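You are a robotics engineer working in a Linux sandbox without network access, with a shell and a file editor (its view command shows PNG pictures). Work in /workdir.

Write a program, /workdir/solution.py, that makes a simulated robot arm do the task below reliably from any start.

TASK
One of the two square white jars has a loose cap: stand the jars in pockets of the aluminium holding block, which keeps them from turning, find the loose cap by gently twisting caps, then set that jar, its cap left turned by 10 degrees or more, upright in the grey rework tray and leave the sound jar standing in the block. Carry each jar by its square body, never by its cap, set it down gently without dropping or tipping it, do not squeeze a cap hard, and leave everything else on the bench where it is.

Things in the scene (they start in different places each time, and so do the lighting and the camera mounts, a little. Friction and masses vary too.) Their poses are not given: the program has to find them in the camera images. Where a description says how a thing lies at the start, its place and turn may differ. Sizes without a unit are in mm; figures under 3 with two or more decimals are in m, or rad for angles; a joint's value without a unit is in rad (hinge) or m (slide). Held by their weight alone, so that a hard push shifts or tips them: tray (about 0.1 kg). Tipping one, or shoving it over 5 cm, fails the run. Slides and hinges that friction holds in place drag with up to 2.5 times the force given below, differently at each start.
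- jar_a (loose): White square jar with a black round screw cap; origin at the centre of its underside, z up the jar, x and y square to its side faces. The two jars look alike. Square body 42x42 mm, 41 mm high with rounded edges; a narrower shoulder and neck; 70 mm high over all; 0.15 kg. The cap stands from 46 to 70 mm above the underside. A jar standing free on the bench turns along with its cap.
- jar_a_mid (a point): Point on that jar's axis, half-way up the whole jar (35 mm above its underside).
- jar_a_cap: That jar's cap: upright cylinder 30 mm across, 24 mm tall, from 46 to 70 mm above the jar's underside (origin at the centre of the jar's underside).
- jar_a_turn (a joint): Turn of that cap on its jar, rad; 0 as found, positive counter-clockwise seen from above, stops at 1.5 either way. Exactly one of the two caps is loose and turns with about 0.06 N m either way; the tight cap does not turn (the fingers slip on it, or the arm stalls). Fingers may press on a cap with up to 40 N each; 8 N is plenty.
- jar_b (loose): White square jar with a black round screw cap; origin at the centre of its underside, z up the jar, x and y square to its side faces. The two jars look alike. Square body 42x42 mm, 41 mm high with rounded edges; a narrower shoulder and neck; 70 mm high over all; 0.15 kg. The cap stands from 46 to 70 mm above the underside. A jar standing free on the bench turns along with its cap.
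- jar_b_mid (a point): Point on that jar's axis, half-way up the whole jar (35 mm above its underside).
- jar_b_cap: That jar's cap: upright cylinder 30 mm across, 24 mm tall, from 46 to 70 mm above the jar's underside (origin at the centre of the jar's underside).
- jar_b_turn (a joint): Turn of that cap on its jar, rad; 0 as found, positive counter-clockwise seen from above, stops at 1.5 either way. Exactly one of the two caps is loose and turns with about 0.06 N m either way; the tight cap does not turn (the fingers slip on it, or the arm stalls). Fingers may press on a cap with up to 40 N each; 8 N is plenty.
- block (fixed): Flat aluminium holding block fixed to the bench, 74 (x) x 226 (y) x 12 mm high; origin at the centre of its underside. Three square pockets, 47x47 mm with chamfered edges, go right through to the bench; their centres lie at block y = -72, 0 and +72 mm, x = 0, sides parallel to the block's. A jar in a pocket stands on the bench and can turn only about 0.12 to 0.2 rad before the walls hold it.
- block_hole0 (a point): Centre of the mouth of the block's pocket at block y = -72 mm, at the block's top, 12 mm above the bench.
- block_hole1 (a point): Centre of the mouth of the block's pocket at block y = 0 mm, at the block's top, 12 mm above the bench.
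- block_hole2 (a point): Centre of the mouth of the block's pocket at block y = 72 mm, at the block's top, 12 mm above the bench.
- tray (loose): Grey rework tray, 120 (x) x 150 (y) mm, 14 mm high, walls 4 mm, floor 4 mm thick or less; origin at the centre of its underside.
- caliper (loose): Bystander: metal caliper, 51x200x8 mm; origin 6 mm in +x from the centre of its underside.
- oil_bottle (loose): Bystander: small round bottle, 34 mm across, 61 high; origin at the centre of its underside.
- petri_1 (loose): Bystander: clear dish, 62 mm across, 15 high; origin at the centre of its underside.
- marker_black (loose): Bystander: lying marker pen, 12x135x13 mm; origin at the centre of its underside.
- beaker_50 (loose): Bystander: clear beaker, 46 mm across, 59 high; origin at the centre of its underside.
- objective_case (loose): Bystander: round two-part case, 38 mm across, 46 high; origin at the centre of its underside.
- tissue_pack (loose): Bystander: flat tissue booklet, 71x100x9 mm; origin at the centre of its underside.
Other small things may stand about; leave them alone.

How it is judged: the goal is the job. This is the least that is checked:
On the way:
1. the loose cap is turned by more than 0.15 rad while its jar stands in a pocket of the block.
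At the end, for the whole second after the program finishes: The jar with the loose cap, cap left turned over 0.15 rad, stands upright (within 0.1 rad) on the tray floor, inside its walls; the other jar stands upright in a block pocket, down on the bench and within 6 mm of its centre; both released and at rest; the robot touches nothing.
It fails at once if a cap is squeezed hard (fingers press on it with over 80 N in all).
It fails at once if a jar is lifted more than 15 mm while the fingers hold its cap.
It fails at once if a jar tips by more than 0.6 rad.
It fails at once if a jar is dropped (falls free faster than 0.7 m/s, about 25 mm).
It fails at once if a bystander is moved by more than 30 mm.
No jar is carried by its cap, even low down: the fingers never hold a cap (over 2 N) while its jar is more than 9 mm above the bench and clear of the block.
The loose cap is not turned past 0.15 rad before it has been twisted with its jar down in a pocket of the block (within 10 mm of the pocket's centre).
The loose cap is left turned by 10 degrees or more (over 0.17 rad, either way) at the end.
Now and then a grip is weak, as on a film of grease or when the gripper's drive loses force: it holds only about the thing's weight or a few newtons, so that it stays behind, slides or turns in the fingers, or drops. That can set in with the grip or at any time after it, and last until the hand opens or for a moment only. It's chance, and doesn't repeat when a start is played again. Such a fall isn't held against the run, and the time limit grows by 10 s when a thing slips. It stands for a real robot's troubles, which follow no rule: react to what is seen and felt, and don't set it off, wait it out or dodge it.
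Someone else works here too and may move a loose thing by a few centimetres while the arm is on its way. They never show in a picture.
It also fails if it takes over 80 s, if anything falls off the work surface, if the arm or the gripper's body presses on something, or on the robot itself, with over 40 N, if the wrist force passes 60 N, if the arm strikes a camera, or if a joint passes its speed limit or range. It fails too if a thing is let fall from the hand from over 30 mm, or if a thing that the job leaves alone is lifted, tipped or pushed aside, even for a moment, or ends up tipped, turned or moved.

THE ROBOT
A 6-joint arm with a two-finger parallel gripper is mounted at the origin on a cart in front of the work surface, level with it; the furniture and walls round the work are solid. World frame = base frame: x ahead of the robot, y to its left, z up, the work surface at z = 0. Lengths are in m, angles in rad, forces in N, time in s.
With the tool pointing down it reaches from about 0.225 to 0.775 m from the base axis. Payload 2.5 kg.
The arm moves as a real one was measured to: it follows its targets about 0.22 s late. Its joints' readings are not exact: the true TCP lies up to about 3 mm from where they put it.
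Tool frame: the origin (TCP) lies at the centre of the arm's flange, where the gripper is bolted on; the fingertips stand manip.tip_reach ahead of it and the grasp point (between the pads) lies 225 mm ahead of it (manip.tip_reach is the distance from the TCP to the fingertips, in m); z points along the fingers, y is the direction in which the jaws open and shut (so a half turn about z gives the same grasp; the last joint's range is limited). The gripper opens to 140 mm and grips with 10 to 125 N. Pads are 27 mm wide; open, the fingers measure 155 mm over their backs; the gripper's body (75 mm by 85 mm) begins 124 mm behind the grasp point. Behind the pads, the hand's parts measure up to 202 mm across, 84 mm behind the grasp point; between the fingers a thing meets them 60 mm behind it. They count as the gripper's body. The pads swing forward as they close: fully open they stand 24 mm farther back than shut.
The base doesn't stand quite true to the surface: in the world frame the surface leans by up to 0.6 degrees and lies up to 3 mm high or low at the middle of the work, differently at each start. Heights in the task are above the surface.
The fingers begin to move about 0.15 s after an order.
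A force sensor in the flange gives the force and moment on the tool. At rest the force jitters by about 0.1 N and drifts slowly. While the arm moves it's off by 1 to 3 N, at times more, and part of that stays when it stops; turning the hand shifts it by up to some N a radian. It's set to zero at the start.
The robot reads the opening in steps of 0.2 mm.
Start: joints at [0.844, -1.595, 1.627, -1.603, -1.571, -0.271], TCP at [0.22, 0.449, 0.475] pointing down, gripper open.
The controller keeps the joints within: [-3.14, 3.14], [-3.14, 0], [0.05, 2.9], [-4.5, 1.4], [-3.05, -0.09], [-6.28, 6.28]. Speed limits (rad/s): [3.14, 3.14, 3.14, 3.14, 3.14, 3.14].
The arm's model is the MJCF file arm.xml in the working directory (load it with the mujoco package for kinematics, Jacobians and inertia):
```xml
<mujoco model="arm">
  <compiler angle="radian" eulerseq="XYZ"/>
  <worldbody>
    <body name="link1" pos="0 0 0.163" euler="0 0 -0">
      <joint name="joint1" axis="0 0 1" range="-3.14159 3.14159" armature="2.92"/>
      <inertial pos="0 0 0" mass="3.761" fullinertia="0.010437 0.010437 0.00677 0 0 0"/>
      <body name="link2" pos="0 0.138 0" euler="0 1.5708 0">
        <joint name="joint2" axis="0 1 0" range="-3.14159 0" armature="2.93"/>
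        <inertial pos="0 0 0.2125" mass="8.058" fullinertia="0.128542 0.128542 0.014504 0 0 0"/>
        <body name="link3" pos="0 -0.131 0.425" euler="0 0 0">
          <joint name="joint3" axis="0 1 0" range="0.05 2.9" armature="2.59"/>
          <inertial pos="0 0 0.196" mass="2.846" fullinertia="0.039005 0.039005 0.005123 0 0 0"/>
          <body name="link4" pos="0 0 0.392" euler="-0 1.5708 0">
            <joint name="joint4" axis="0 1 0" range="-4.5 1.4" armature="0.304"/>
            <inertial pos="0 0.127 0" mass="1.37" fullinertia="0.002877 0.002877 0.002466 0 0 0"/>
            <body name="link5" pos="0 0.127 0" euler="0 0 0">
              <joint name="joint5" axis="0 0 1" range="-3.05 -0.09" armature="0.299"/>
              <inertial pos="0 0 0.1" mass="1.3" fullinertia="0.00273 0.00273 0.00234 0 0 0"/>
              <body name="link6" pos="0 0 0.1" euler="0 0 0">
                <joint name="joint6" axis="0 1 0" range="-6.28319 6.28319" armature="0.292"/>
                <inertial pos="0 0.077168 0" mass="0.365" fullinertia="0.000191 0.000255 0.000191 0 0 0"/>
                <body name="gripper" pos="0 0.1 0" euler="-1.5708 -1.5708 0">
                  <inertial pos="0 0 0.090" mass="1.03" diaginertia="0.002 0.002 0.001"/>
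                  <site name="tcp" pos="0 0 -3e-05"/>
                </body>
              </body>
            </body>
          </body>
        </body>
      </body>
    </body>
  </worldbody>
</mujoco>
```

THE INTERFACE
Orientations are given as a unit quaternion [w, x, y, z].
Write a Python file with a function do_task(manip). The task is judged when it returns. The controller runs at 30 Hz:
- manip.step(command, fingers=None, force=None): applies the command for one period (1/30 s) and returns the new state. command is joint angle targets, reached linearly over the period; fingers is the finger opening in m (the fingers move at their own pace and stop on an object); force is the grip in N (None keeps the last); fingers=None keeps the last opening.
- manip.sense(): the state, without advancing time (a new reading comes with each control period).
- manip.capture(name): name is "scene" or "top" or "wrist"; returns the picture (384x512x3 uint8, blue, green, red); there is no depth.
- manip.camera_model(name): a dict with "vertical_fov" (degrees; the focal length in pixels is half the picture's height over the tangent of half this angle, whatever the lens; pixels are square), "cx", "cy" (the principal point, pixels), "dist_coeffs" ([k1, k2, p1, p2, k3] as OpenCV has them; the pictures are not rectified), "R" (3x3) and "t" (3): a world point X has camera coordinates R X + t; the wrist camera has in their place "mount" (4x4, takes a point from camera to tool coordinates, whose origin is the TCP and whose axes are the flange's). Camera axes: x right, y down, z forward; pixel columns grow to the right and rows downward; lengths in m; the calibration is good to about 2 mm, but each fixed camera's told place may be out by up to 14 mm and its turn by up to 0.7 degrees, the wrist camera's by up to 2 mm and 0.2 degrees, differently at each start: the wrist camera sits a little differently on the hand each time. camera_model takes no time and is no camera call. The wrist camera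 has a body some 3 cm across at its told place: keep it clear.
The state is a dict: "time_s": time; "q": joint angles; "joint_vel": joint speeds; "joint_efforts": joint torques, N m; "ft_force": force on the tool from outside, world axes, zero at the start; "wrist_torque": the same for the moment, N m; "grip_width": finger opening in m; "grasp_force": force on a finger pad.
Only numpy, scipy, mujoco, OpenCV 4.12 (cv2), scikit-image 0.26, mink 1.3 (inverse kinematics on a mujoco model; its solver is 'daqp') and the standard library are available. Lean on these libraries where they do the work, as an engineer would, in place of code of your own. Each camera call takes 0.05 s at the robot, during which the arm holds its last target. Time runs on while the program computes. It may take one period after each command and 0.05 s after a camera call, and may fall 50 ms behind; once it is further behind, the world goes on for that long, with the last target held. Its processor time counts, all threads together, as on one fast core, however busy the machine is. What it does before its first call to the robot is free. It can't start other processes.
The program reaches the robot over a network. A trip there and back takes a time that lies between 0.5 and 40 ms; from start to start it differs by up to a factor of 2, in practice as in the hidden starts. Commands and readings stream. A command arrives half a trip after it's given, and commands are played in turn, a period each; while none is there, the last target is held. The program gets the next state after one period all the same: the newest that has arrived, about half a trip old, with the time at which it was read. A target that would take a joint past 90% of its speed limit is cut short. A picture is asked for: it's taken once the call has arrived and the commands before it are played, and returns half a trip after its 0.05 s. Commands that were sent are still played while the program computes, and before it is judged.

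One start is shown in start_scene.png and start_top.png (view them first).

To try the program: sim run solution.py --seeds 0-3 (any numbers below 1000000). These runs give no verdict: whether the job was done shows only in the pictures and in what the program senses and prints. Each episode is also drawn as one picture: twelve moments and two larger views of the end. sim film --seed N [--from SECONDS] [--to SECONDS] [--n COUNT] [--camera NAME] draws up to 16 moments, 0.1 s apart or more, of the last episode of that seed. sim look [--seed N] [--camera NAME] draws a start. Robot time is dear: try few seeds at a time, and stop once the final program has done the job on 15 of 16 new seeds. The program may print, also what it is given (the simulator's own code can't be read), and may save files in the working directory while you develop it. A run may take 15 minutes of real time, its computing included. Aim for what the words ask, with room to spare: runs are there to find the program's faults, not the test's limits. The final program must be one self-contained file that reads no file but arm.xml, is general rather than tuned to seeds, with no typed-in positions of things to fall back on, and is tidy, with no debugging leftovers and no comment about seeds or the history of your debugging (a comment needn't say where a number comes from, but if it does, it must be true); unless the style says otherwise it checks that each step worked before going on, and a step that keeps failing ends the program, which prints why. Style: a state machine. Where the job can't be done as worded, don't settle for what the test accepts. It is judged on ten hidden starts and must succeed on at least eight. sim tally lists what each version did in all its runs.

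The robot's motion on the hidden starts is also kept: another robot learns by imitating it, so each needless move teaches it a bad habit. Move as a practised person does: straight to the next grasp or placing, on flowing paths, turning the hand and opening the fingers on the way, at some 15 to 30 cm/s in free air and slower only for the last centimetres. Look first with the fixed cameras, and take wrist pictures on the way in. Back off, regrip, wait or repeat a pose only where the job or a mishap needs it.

View /workdir/start_scene.png

View /workdir/start_top.png

```bash
cd /workdir; ls -la; sim --help; nproc; python -V
```

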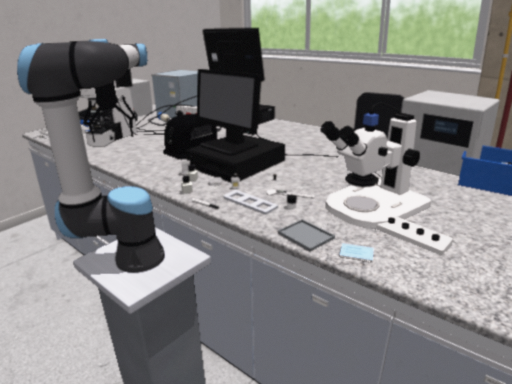

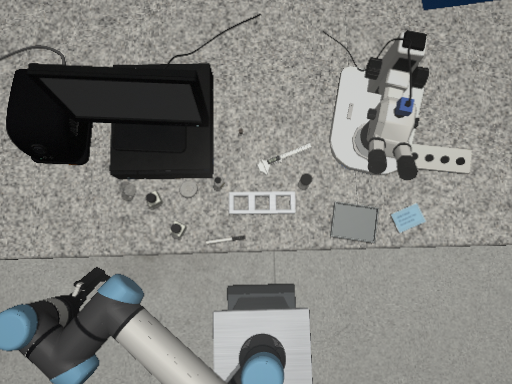

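```text
total 604
drwxr-xr-x  3 agent agent   4096 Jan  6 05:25 .
drwxr-xr-x 23 root  root    4096 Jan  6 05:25 ..
-rw-r--r--  1 agent agent   1909 Jan  1  1970 arm.xml
drwxr-xr-x  2 agent agent   4096 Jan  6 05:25 pics
-rw-r--r--  1 agent agent 275222 Jan  1  1970 start_scene.png
-rw-r--r--  1 agent agent 320368 Jan  1  1970 start_top.png
usage: sim [-h] {run,look,film,tally} ...

positional arguments:
  {run,look,film,tally}

options:
  -h, --help            show this help message and exit
4
Python 3.13.15
```

```bash
cd /workdir; ls pics; for c in run look film tally; do sim $c --help; done; sim look --seed 1 --camera top; sim look --seed 1 --camera wrist
```

```text
usage: sim run [-h] [--seeds SEEDS] [--film] program

positional arguments:
  program

options:
  -h, --help     show this help message and exit
  --seeds SEEDS
  --film
usage: sim look [-h] [--seed SEED] [--camera CAMERA]

options:
  -h, --help       show this help message and exit
  --seed SEED
  --camera CAMERA
usage: sim film [-h] [--seed SEED] [--from START] [--to STOP] [--n N]
                [--camera CAMERA]

options:
  -h, --help       show this help message and exit
  --seed SEED
  --from START
  --to STOP
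  --n N
  --camera CAMERA
usage: sim tally [-h] [program]

positional arguments:
  program

options:
  -h, --help  show this help message and exit
picture: /workdir/pics/look_1.png
picture: /workdir/pics/look_2.png
```

```bash
cd /workdir; mkdir -p d; cat > probe.py <<'E'
import numpy as np, cv2, pickle, time, os
def do_task(m):
    out={}
    for n in ('top','scene','wrist'):
        out[n]=m.capture(n); out[n+'_m']=m.camera_model(n)
    out['s']=m.sense()
    k=len([f for f in os.listdir('d') if f.startswith('p')])
    pickle.dump(out,open('d/p%d_%d.pkl'%(k,int(out['top'].sum())%100000),'wb'))
    print({k:v for k,v in out.items() if k.endswith('_m') or k=='s'}, m.tip_reach, [a for a in dir(m) if a[0]!='_'])
E
sim run probe.py --seeds 0-1; ls d pics
```

View /workdir/pics/look_1.png

View /workdir/pics/look_2.png

```text
seed 0: ran (1.46 s)
  peaks (forces smoothed over 0.04 s; joint_speed as a share of its limit): {'wrist_N': 0.02, 'joint_speed': 0.0}
  printed:
    {'top_m': {'vertical_fov': 50.96476195460818, 'cx': 259.2792958360482, 'cy': 194.8901223138518, 'dist_coeffs': array([0.02632382, 0.        , 0.        , 0.        , 0.        ]), 'R': array([[-0.00304954, -0.99998667, -0.00416705],
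           [-0.99103987,  0.00357864, -0.13351839],
           [ 0.13353152,  0.00372254, -0.99103758]]), 't': array([0.01269143, 0.53437879, 1.30253521])}, 'scene_m': {'vertical_fov': 53.915223333268315, 'cx': 249.05045800713606, 'cy': 187.14200647946438, 'dist_coeffs': array([-0.09042708,  0.        ,  0.        ,  0.        ,  0.        ]), 'R': array([[ 0.64828699, -0.76032424, -0.04038596],
           [-0.33446213, -0.23672486, -0.91219319],
           [ 0.68400224,  0.60487056, -0.40776531]]), 't': array([-0.34280464,  0.21788021,  1.1916593 ])}, 'wrist_m': {'vertical_fov': 52.63070764907544, 'cx': 252.60891496318936, 'cy': 192.25380671086674, 'dist_coeffs': array([-0.09735559,  0.        ,  0.        ,  0.        ,  0.        ]), 'mount': array([[ 1.67217127e-04, -9.79666956e-01, -2.00630575e-01,
             6.69431948e-02],
           [ 9.99999934e-01,  9.90802230e-05,  3.49655060e-04,
             9.38668823e-03],
           [-3.22666986e-04, -2.00630620e-01,  9.79666908e-01,
             2.06058771e-02],
           [ 0.00000000e+00,  0.00000000e+00,  0.00000000e+00,
             1.00000000e+00]])}, 's': {'time_s': 0.1583, 'q': array([ 0.843696, -1.5945  ,  1.6272  , -1.6035  , -1.5708  , -0.271296]), 'joint_vel': array([ 7.57215962e-05, -5.91292763e-04,  1.13301521e-04,  5.10727386e-04,
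            6.65712213e-04, -3.30419635e-04]), 'joint_efforts': array([-1.94571930e-02, -2.26330780e+01, -2.37189888e+01, -2.62933676e+00,
           -4.24663065e-03,  1.23457379e-03]), 'ft_force': array([-0.14566845,  0.09786386, -0.15863973]), 'wrist_torque': array([-0.00277958, -0.00427161, -0.007103  ]), 'grasp_force': 0.0, 'grip_width': 0.139995}} 0.2439 ['IKError', 'camera_model', 'capture', 'sense', 'step', 'tip_reach']
seed 1: ran (1.45 s)
  peaks (forces smoothed over 0.04 s; joint_speed as a share of its limit): {'wrist_N': 0.02, 'joint_speed': 0.0}
  printed:
    {'top_m': {'vertical_fov': 50.96476195460818, 'cx': 259.2792958360482, 'cy': 194.8901223138518, 'dist_coeffs': array([0.02632382, 0.        , 0.        , 0.        , 0.        ]), 'R': array([[-1.89186490e-02, -9.99821026e-01, -2.46575717e-05],
           [-9.94628633e-01,  1.88229085e-02, -1.01782028e-01],
           [ 1.01764276e-01, -1.90105334e-03, -9.94806724e-01]]), 't': array([0.01335713, 0.49187249, 1.30661206])}, 'scene_m': {'vertical_fov': 53.915223333268315, 'cx': 249.05045800713606, 'cy': 187.14200647946438, 'dist_coeffs': array([-0.09042708,  0.        ,  0.        ,  0.        ,  0.        ]), 'R': array([[ 0.65807558, -0.7528794 , -0.01044742],
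           [-0.31758012, -0.26495577, -0.91046214],
           [ 0.68270008,  0.60247079, -0.41346045]]), 't': array([-0.34861952,  0.2193087 ,  1.16298825])}, 'wrist_m': {'vertical_fov': 52.63070764907544, 'cx': 252.60891496318936, 'cy': 192.25380671086674, 'dist_coeffs': array([-0.09735559,  0.        ,  0.        ,  0.        ,  0.        ]), 'mount': array([[ 1.67217127e-04, -9.79666956e-01, -2.00630575e-01,
             6.69434190e-02],
           [ 9.99999934e-01,  9.90802230e-05,  3.49655060e-04,
             9.38551262e-03],
           [-3.22666986e-04, -2.00630620e-01,  9.79666908e-01,
             2.06080560e-02],
           [ 0.00000000e+00,  0.00000000e+00,  0.00000000e+00,
             1.00000000e+00]])}, 's': {'time_s': 0.15, 'q': array([ 0.843696, -1.5945  ,  1.6272  , -1.6035  , -1.5708  , -0.271296]), 'joint_vel': array([ 5.05370531e-05,  7.32837268e-04,  2.11871792e-04, -1.71318847e-04,
            1.54467967e-04, -4.33738171e-04]), 'joint_efforts': array([-2.26375197e-01, -2.21914379e+01, -2.37439666e+01, -2.65029688e+00,
           -5.29709873e-03, -7.51044414e-03]), 'ft_force': array([ 0.09258388, -0.01361918,  0.01591206]), 'wrist_torque': array([-0.00031299, -0.00017468,  0.00531348]), 'grasp_force': 0.0, 'grip_width': 0.139995}} 0.2439 ['IKError', 'camera_model', 'capture', 'sense', 'step', 'tip_reach']
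2 run
d:
p0_91638.pkl
p1_42536.pkl

pics:
look_1.png
look_2.png
```

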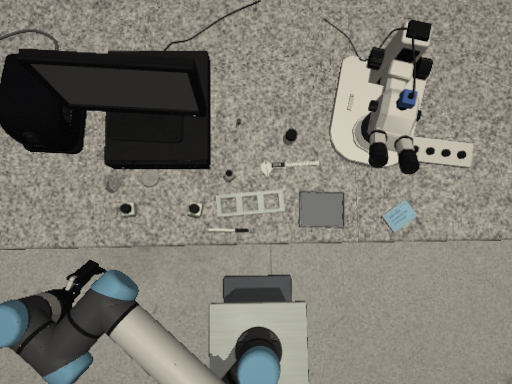

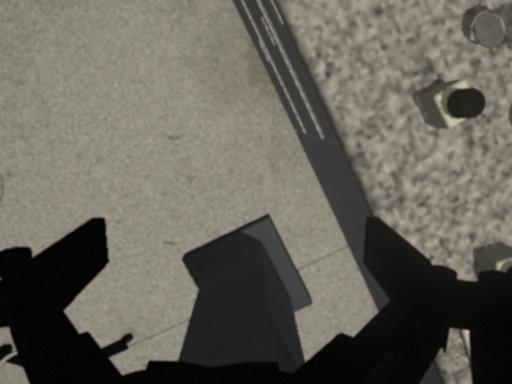

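```bash
cd /workdir; for s in 2 3 4 5 6 7 8 9 10 11 12 13 14 15 16 17; do sim look --seed $s --camera top >/dev/null; done; ls pics; python -c "
import cv2,numpy as np
ims=[cv2.imread('pics/look_%d.png'%i) for i in range(3,19)]
print(ims[0].shape)
ims=[cv2.resize(i[110:280,70:460],None,fx=2,fy=2,interpolation=cv2.INTER_CUBIC) for i in ims]
for k in range(2):
  cv2.imwrite('d/m%d.png'%k,np.vstack([np.hstack(ims[8*k+2*r:8*k+2*r+2]) for r in range(4)]))
"
```

View /workdir/d/m0.png

View /workdir/d/m1.png

```text
look_1.png
look_10.png
look_11.png
look_12.png
look_13.png
look_14.png
look_15.png
look_16.png
look_17.png
look_18.png
look_2.png
look_3.png
look_4.png
look_5.png
look_6.png
look_7.png
look_8.png
look_9.png
(384, 512, 3)
```

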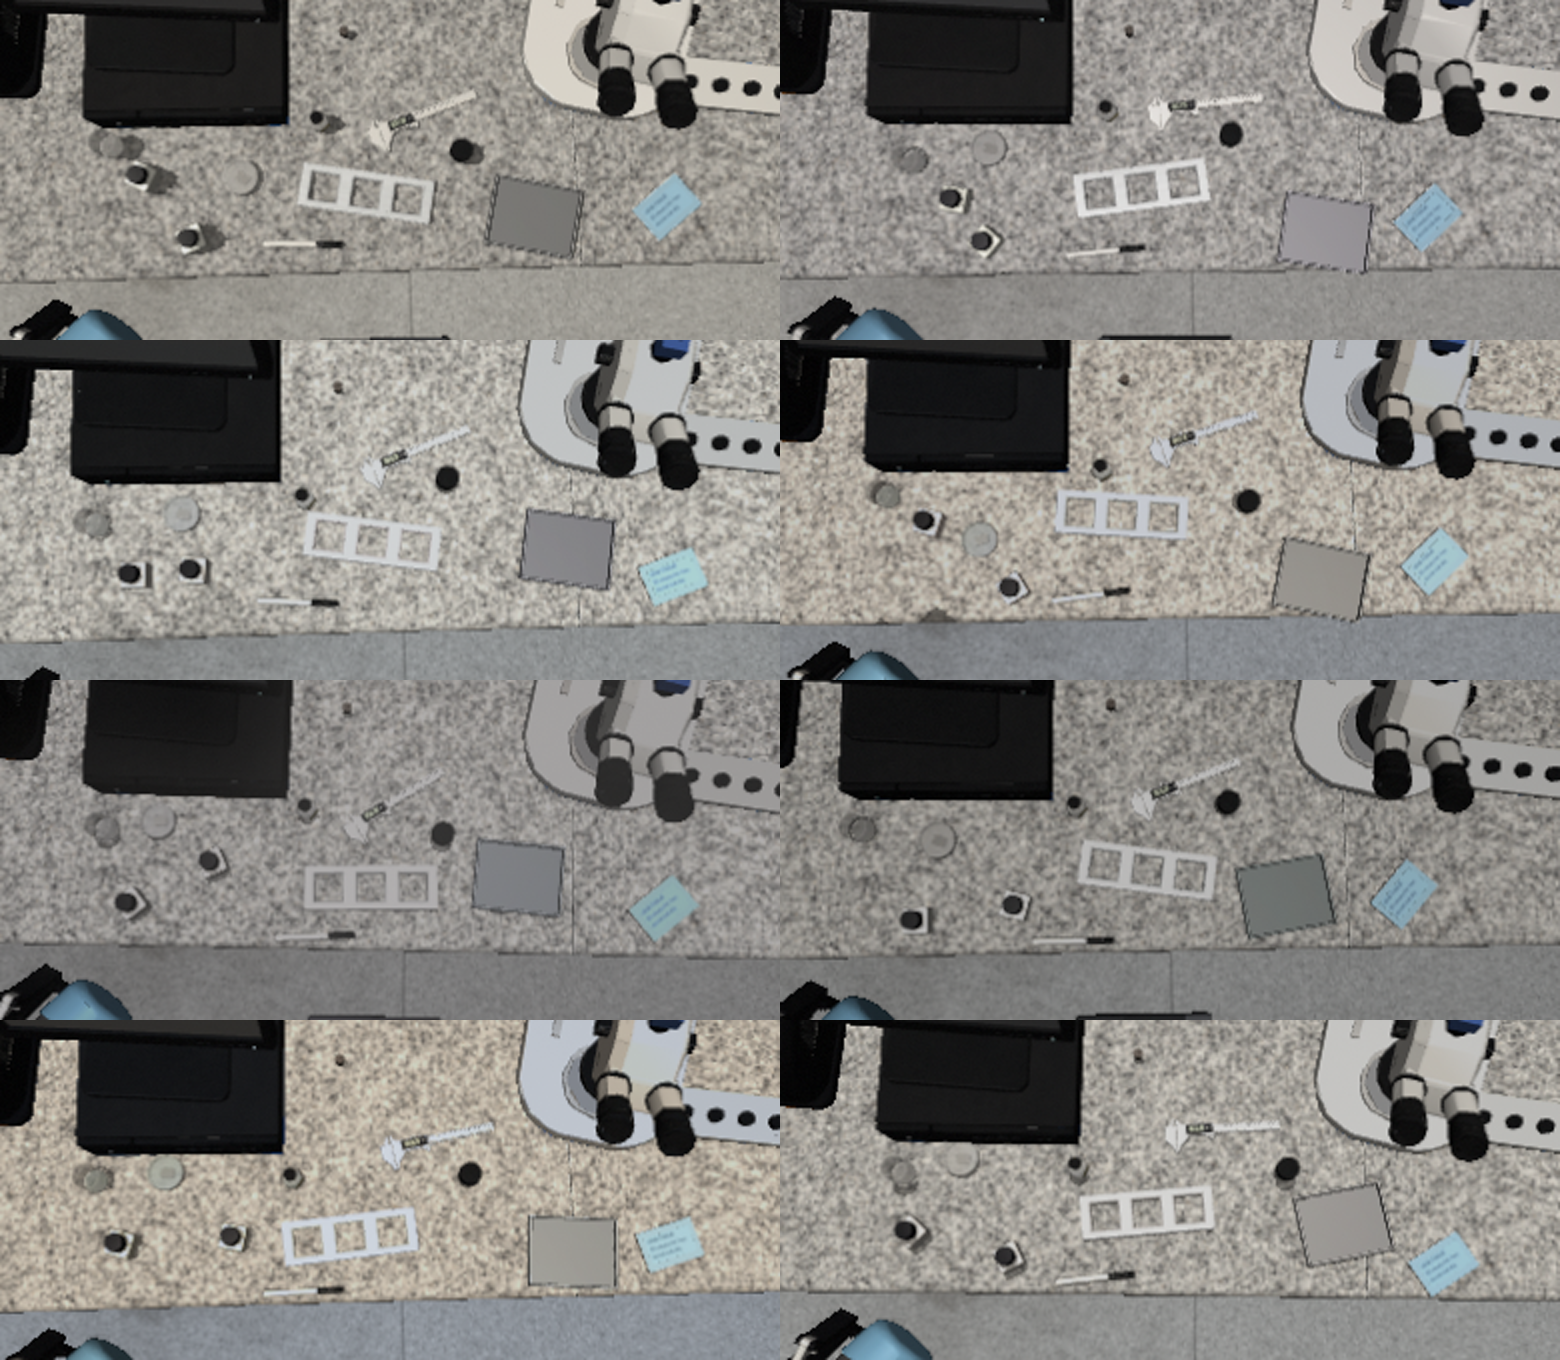

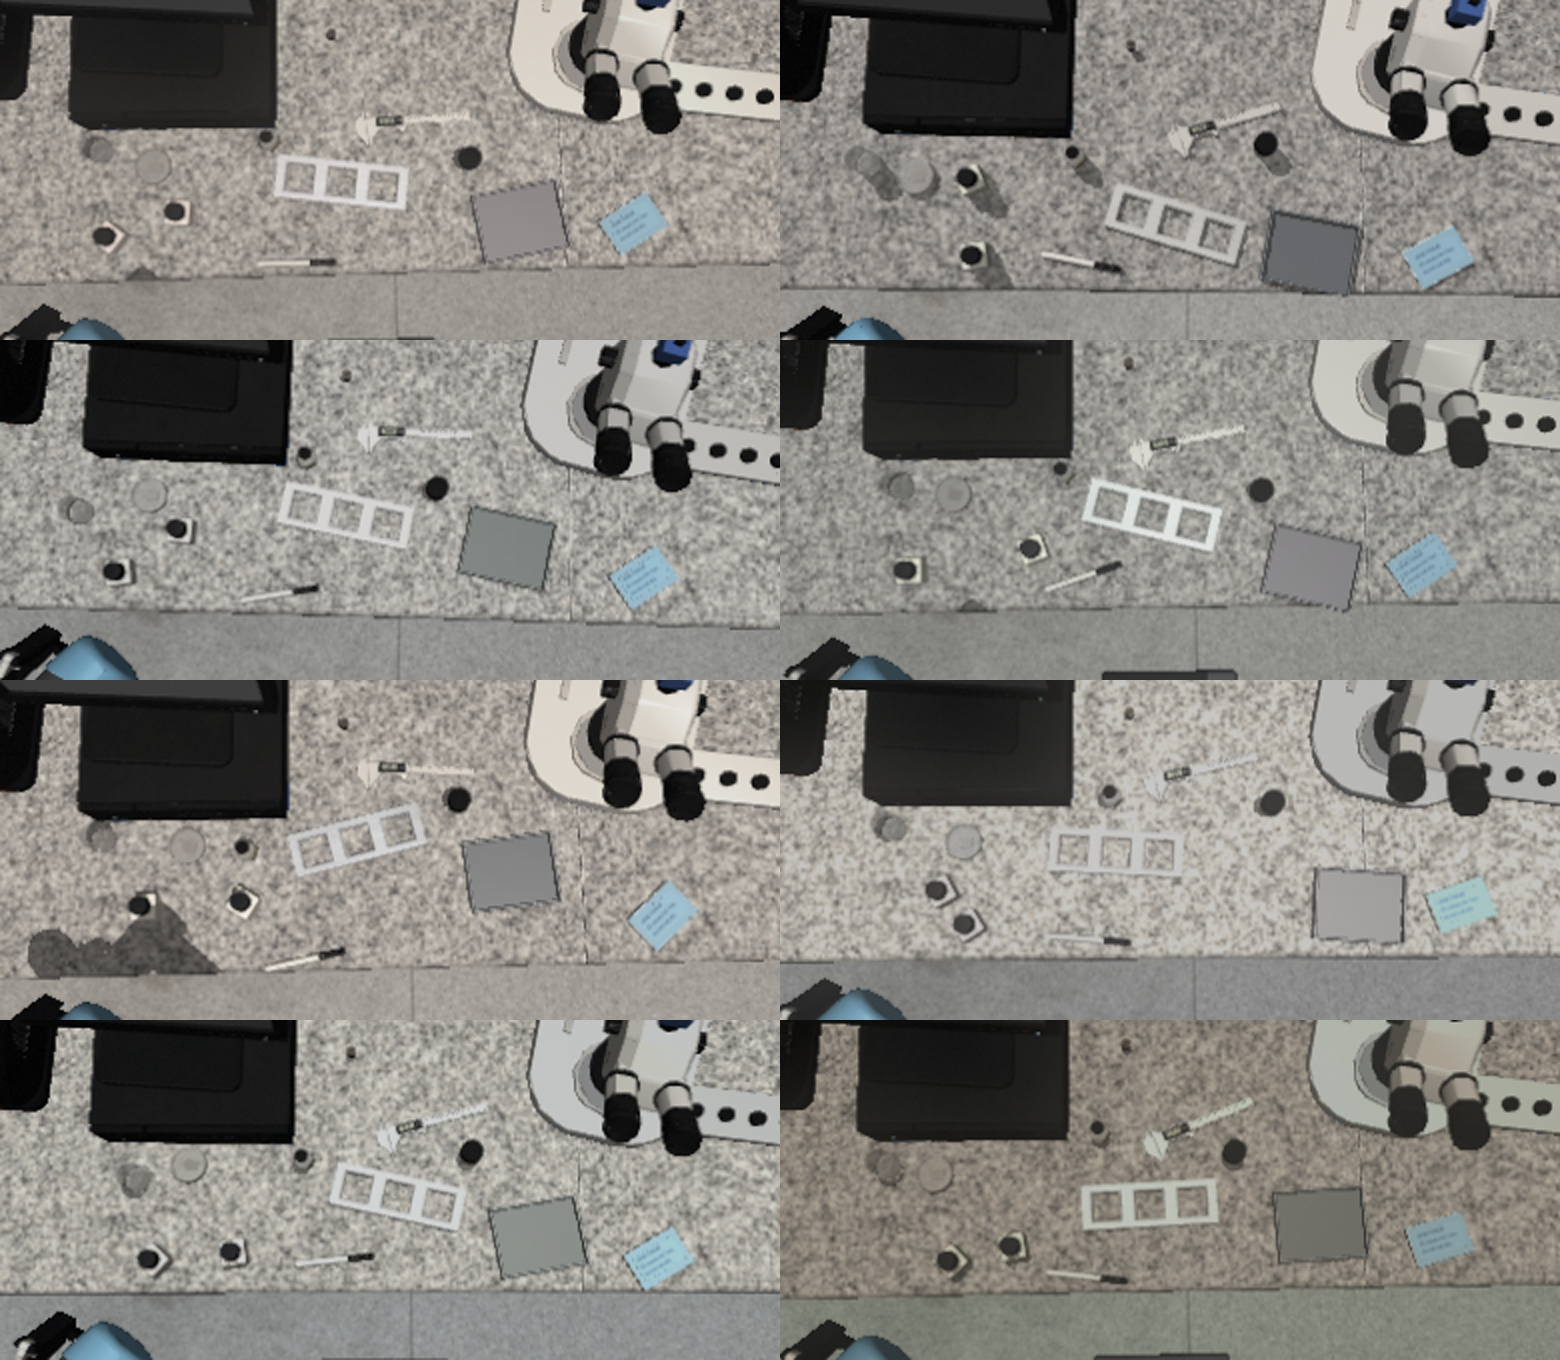

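```bash
cd /workdir; cat > base.py <<'E'
import numpy as np, cv2, mujoco, mink, pickle
model=mujoco.MjModel.from_xml_path('arm.xml'); data=mujoco.MjData(model)
def fk(q):
    data.qpos[:]=q; mujoco.mj_kinematics(model,data)
    T=np.eye(4); T[:3,:3]=data.site_xmat[0].reshape(3,3); T[:3,3]=data.site_xpos[0]; return T
def K(m):
    f=192/np.tan(np.radians(m['vertical_fov'])/2); return np.array([[f,0,m['cx']],[0,f,m['cy']],[0,0,1]])
def back(m,uv,z):
    n=cv2.undistortPoints(np.array([[uv]],float),K(m),m['dist_coeffs']).ravel()
    d=m['R'].T@np.r_[n,1]; c=-m['R'].T@m['t']; return c+d*(z-c[2])/d[2]
E
python -c "
from base import *
p=pickle.load(open('d/p1_42536.pkl','rb'))
print(fk(p['s']['q']).round(3))
m=p['top_m']
for uv,z in [((126,208),.07),((194,209),.07),((250,203),.012),((321,209),.0),((378,155),.3),((408,162),.3),((150,167),.08),((150,112),.3),((430,151),.03)]: print(uv,back(m,uv,z).round(3))
cv2.imwrite('d/s.png',cv2.resize(p['scene'][20:290,130:480],None,fx=4,fy=4,interpolation=cv2.INTER_CUBIC))
print(np.abs(p['top'].astype(int)-cv2.imread('pics/look_1.png')).mean())
"
```

View /workdir/d/s.png

```text
[[ 0.44   0.898  0.     0.22 ]
 [ 0.898 -0.44  -0.     0.449]
 [-0.     0.    -1.     0.475]
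 [ 0.     0.     0.     1.   ]]
(126, 208) [0.489 0.44  0.07 ]
(194, 209) [0.485 0.221 0.07 ]
(250, 203) [0.51  0.042 0.012]
(321, 209) [ 0.49  -0.198  0.   ]
(378, 155) [ 0.606 -0.309  0.3  ]
(408, 162) [ 0.586 -0.388  0.3  ]
(150, 167) [0.621 0.364 0.08 ]
(150, 112) [0.728 0.308 0.3  ]
(430, 151) [ 0.682 -0.564  0.03 ]
25.889088948567707
```

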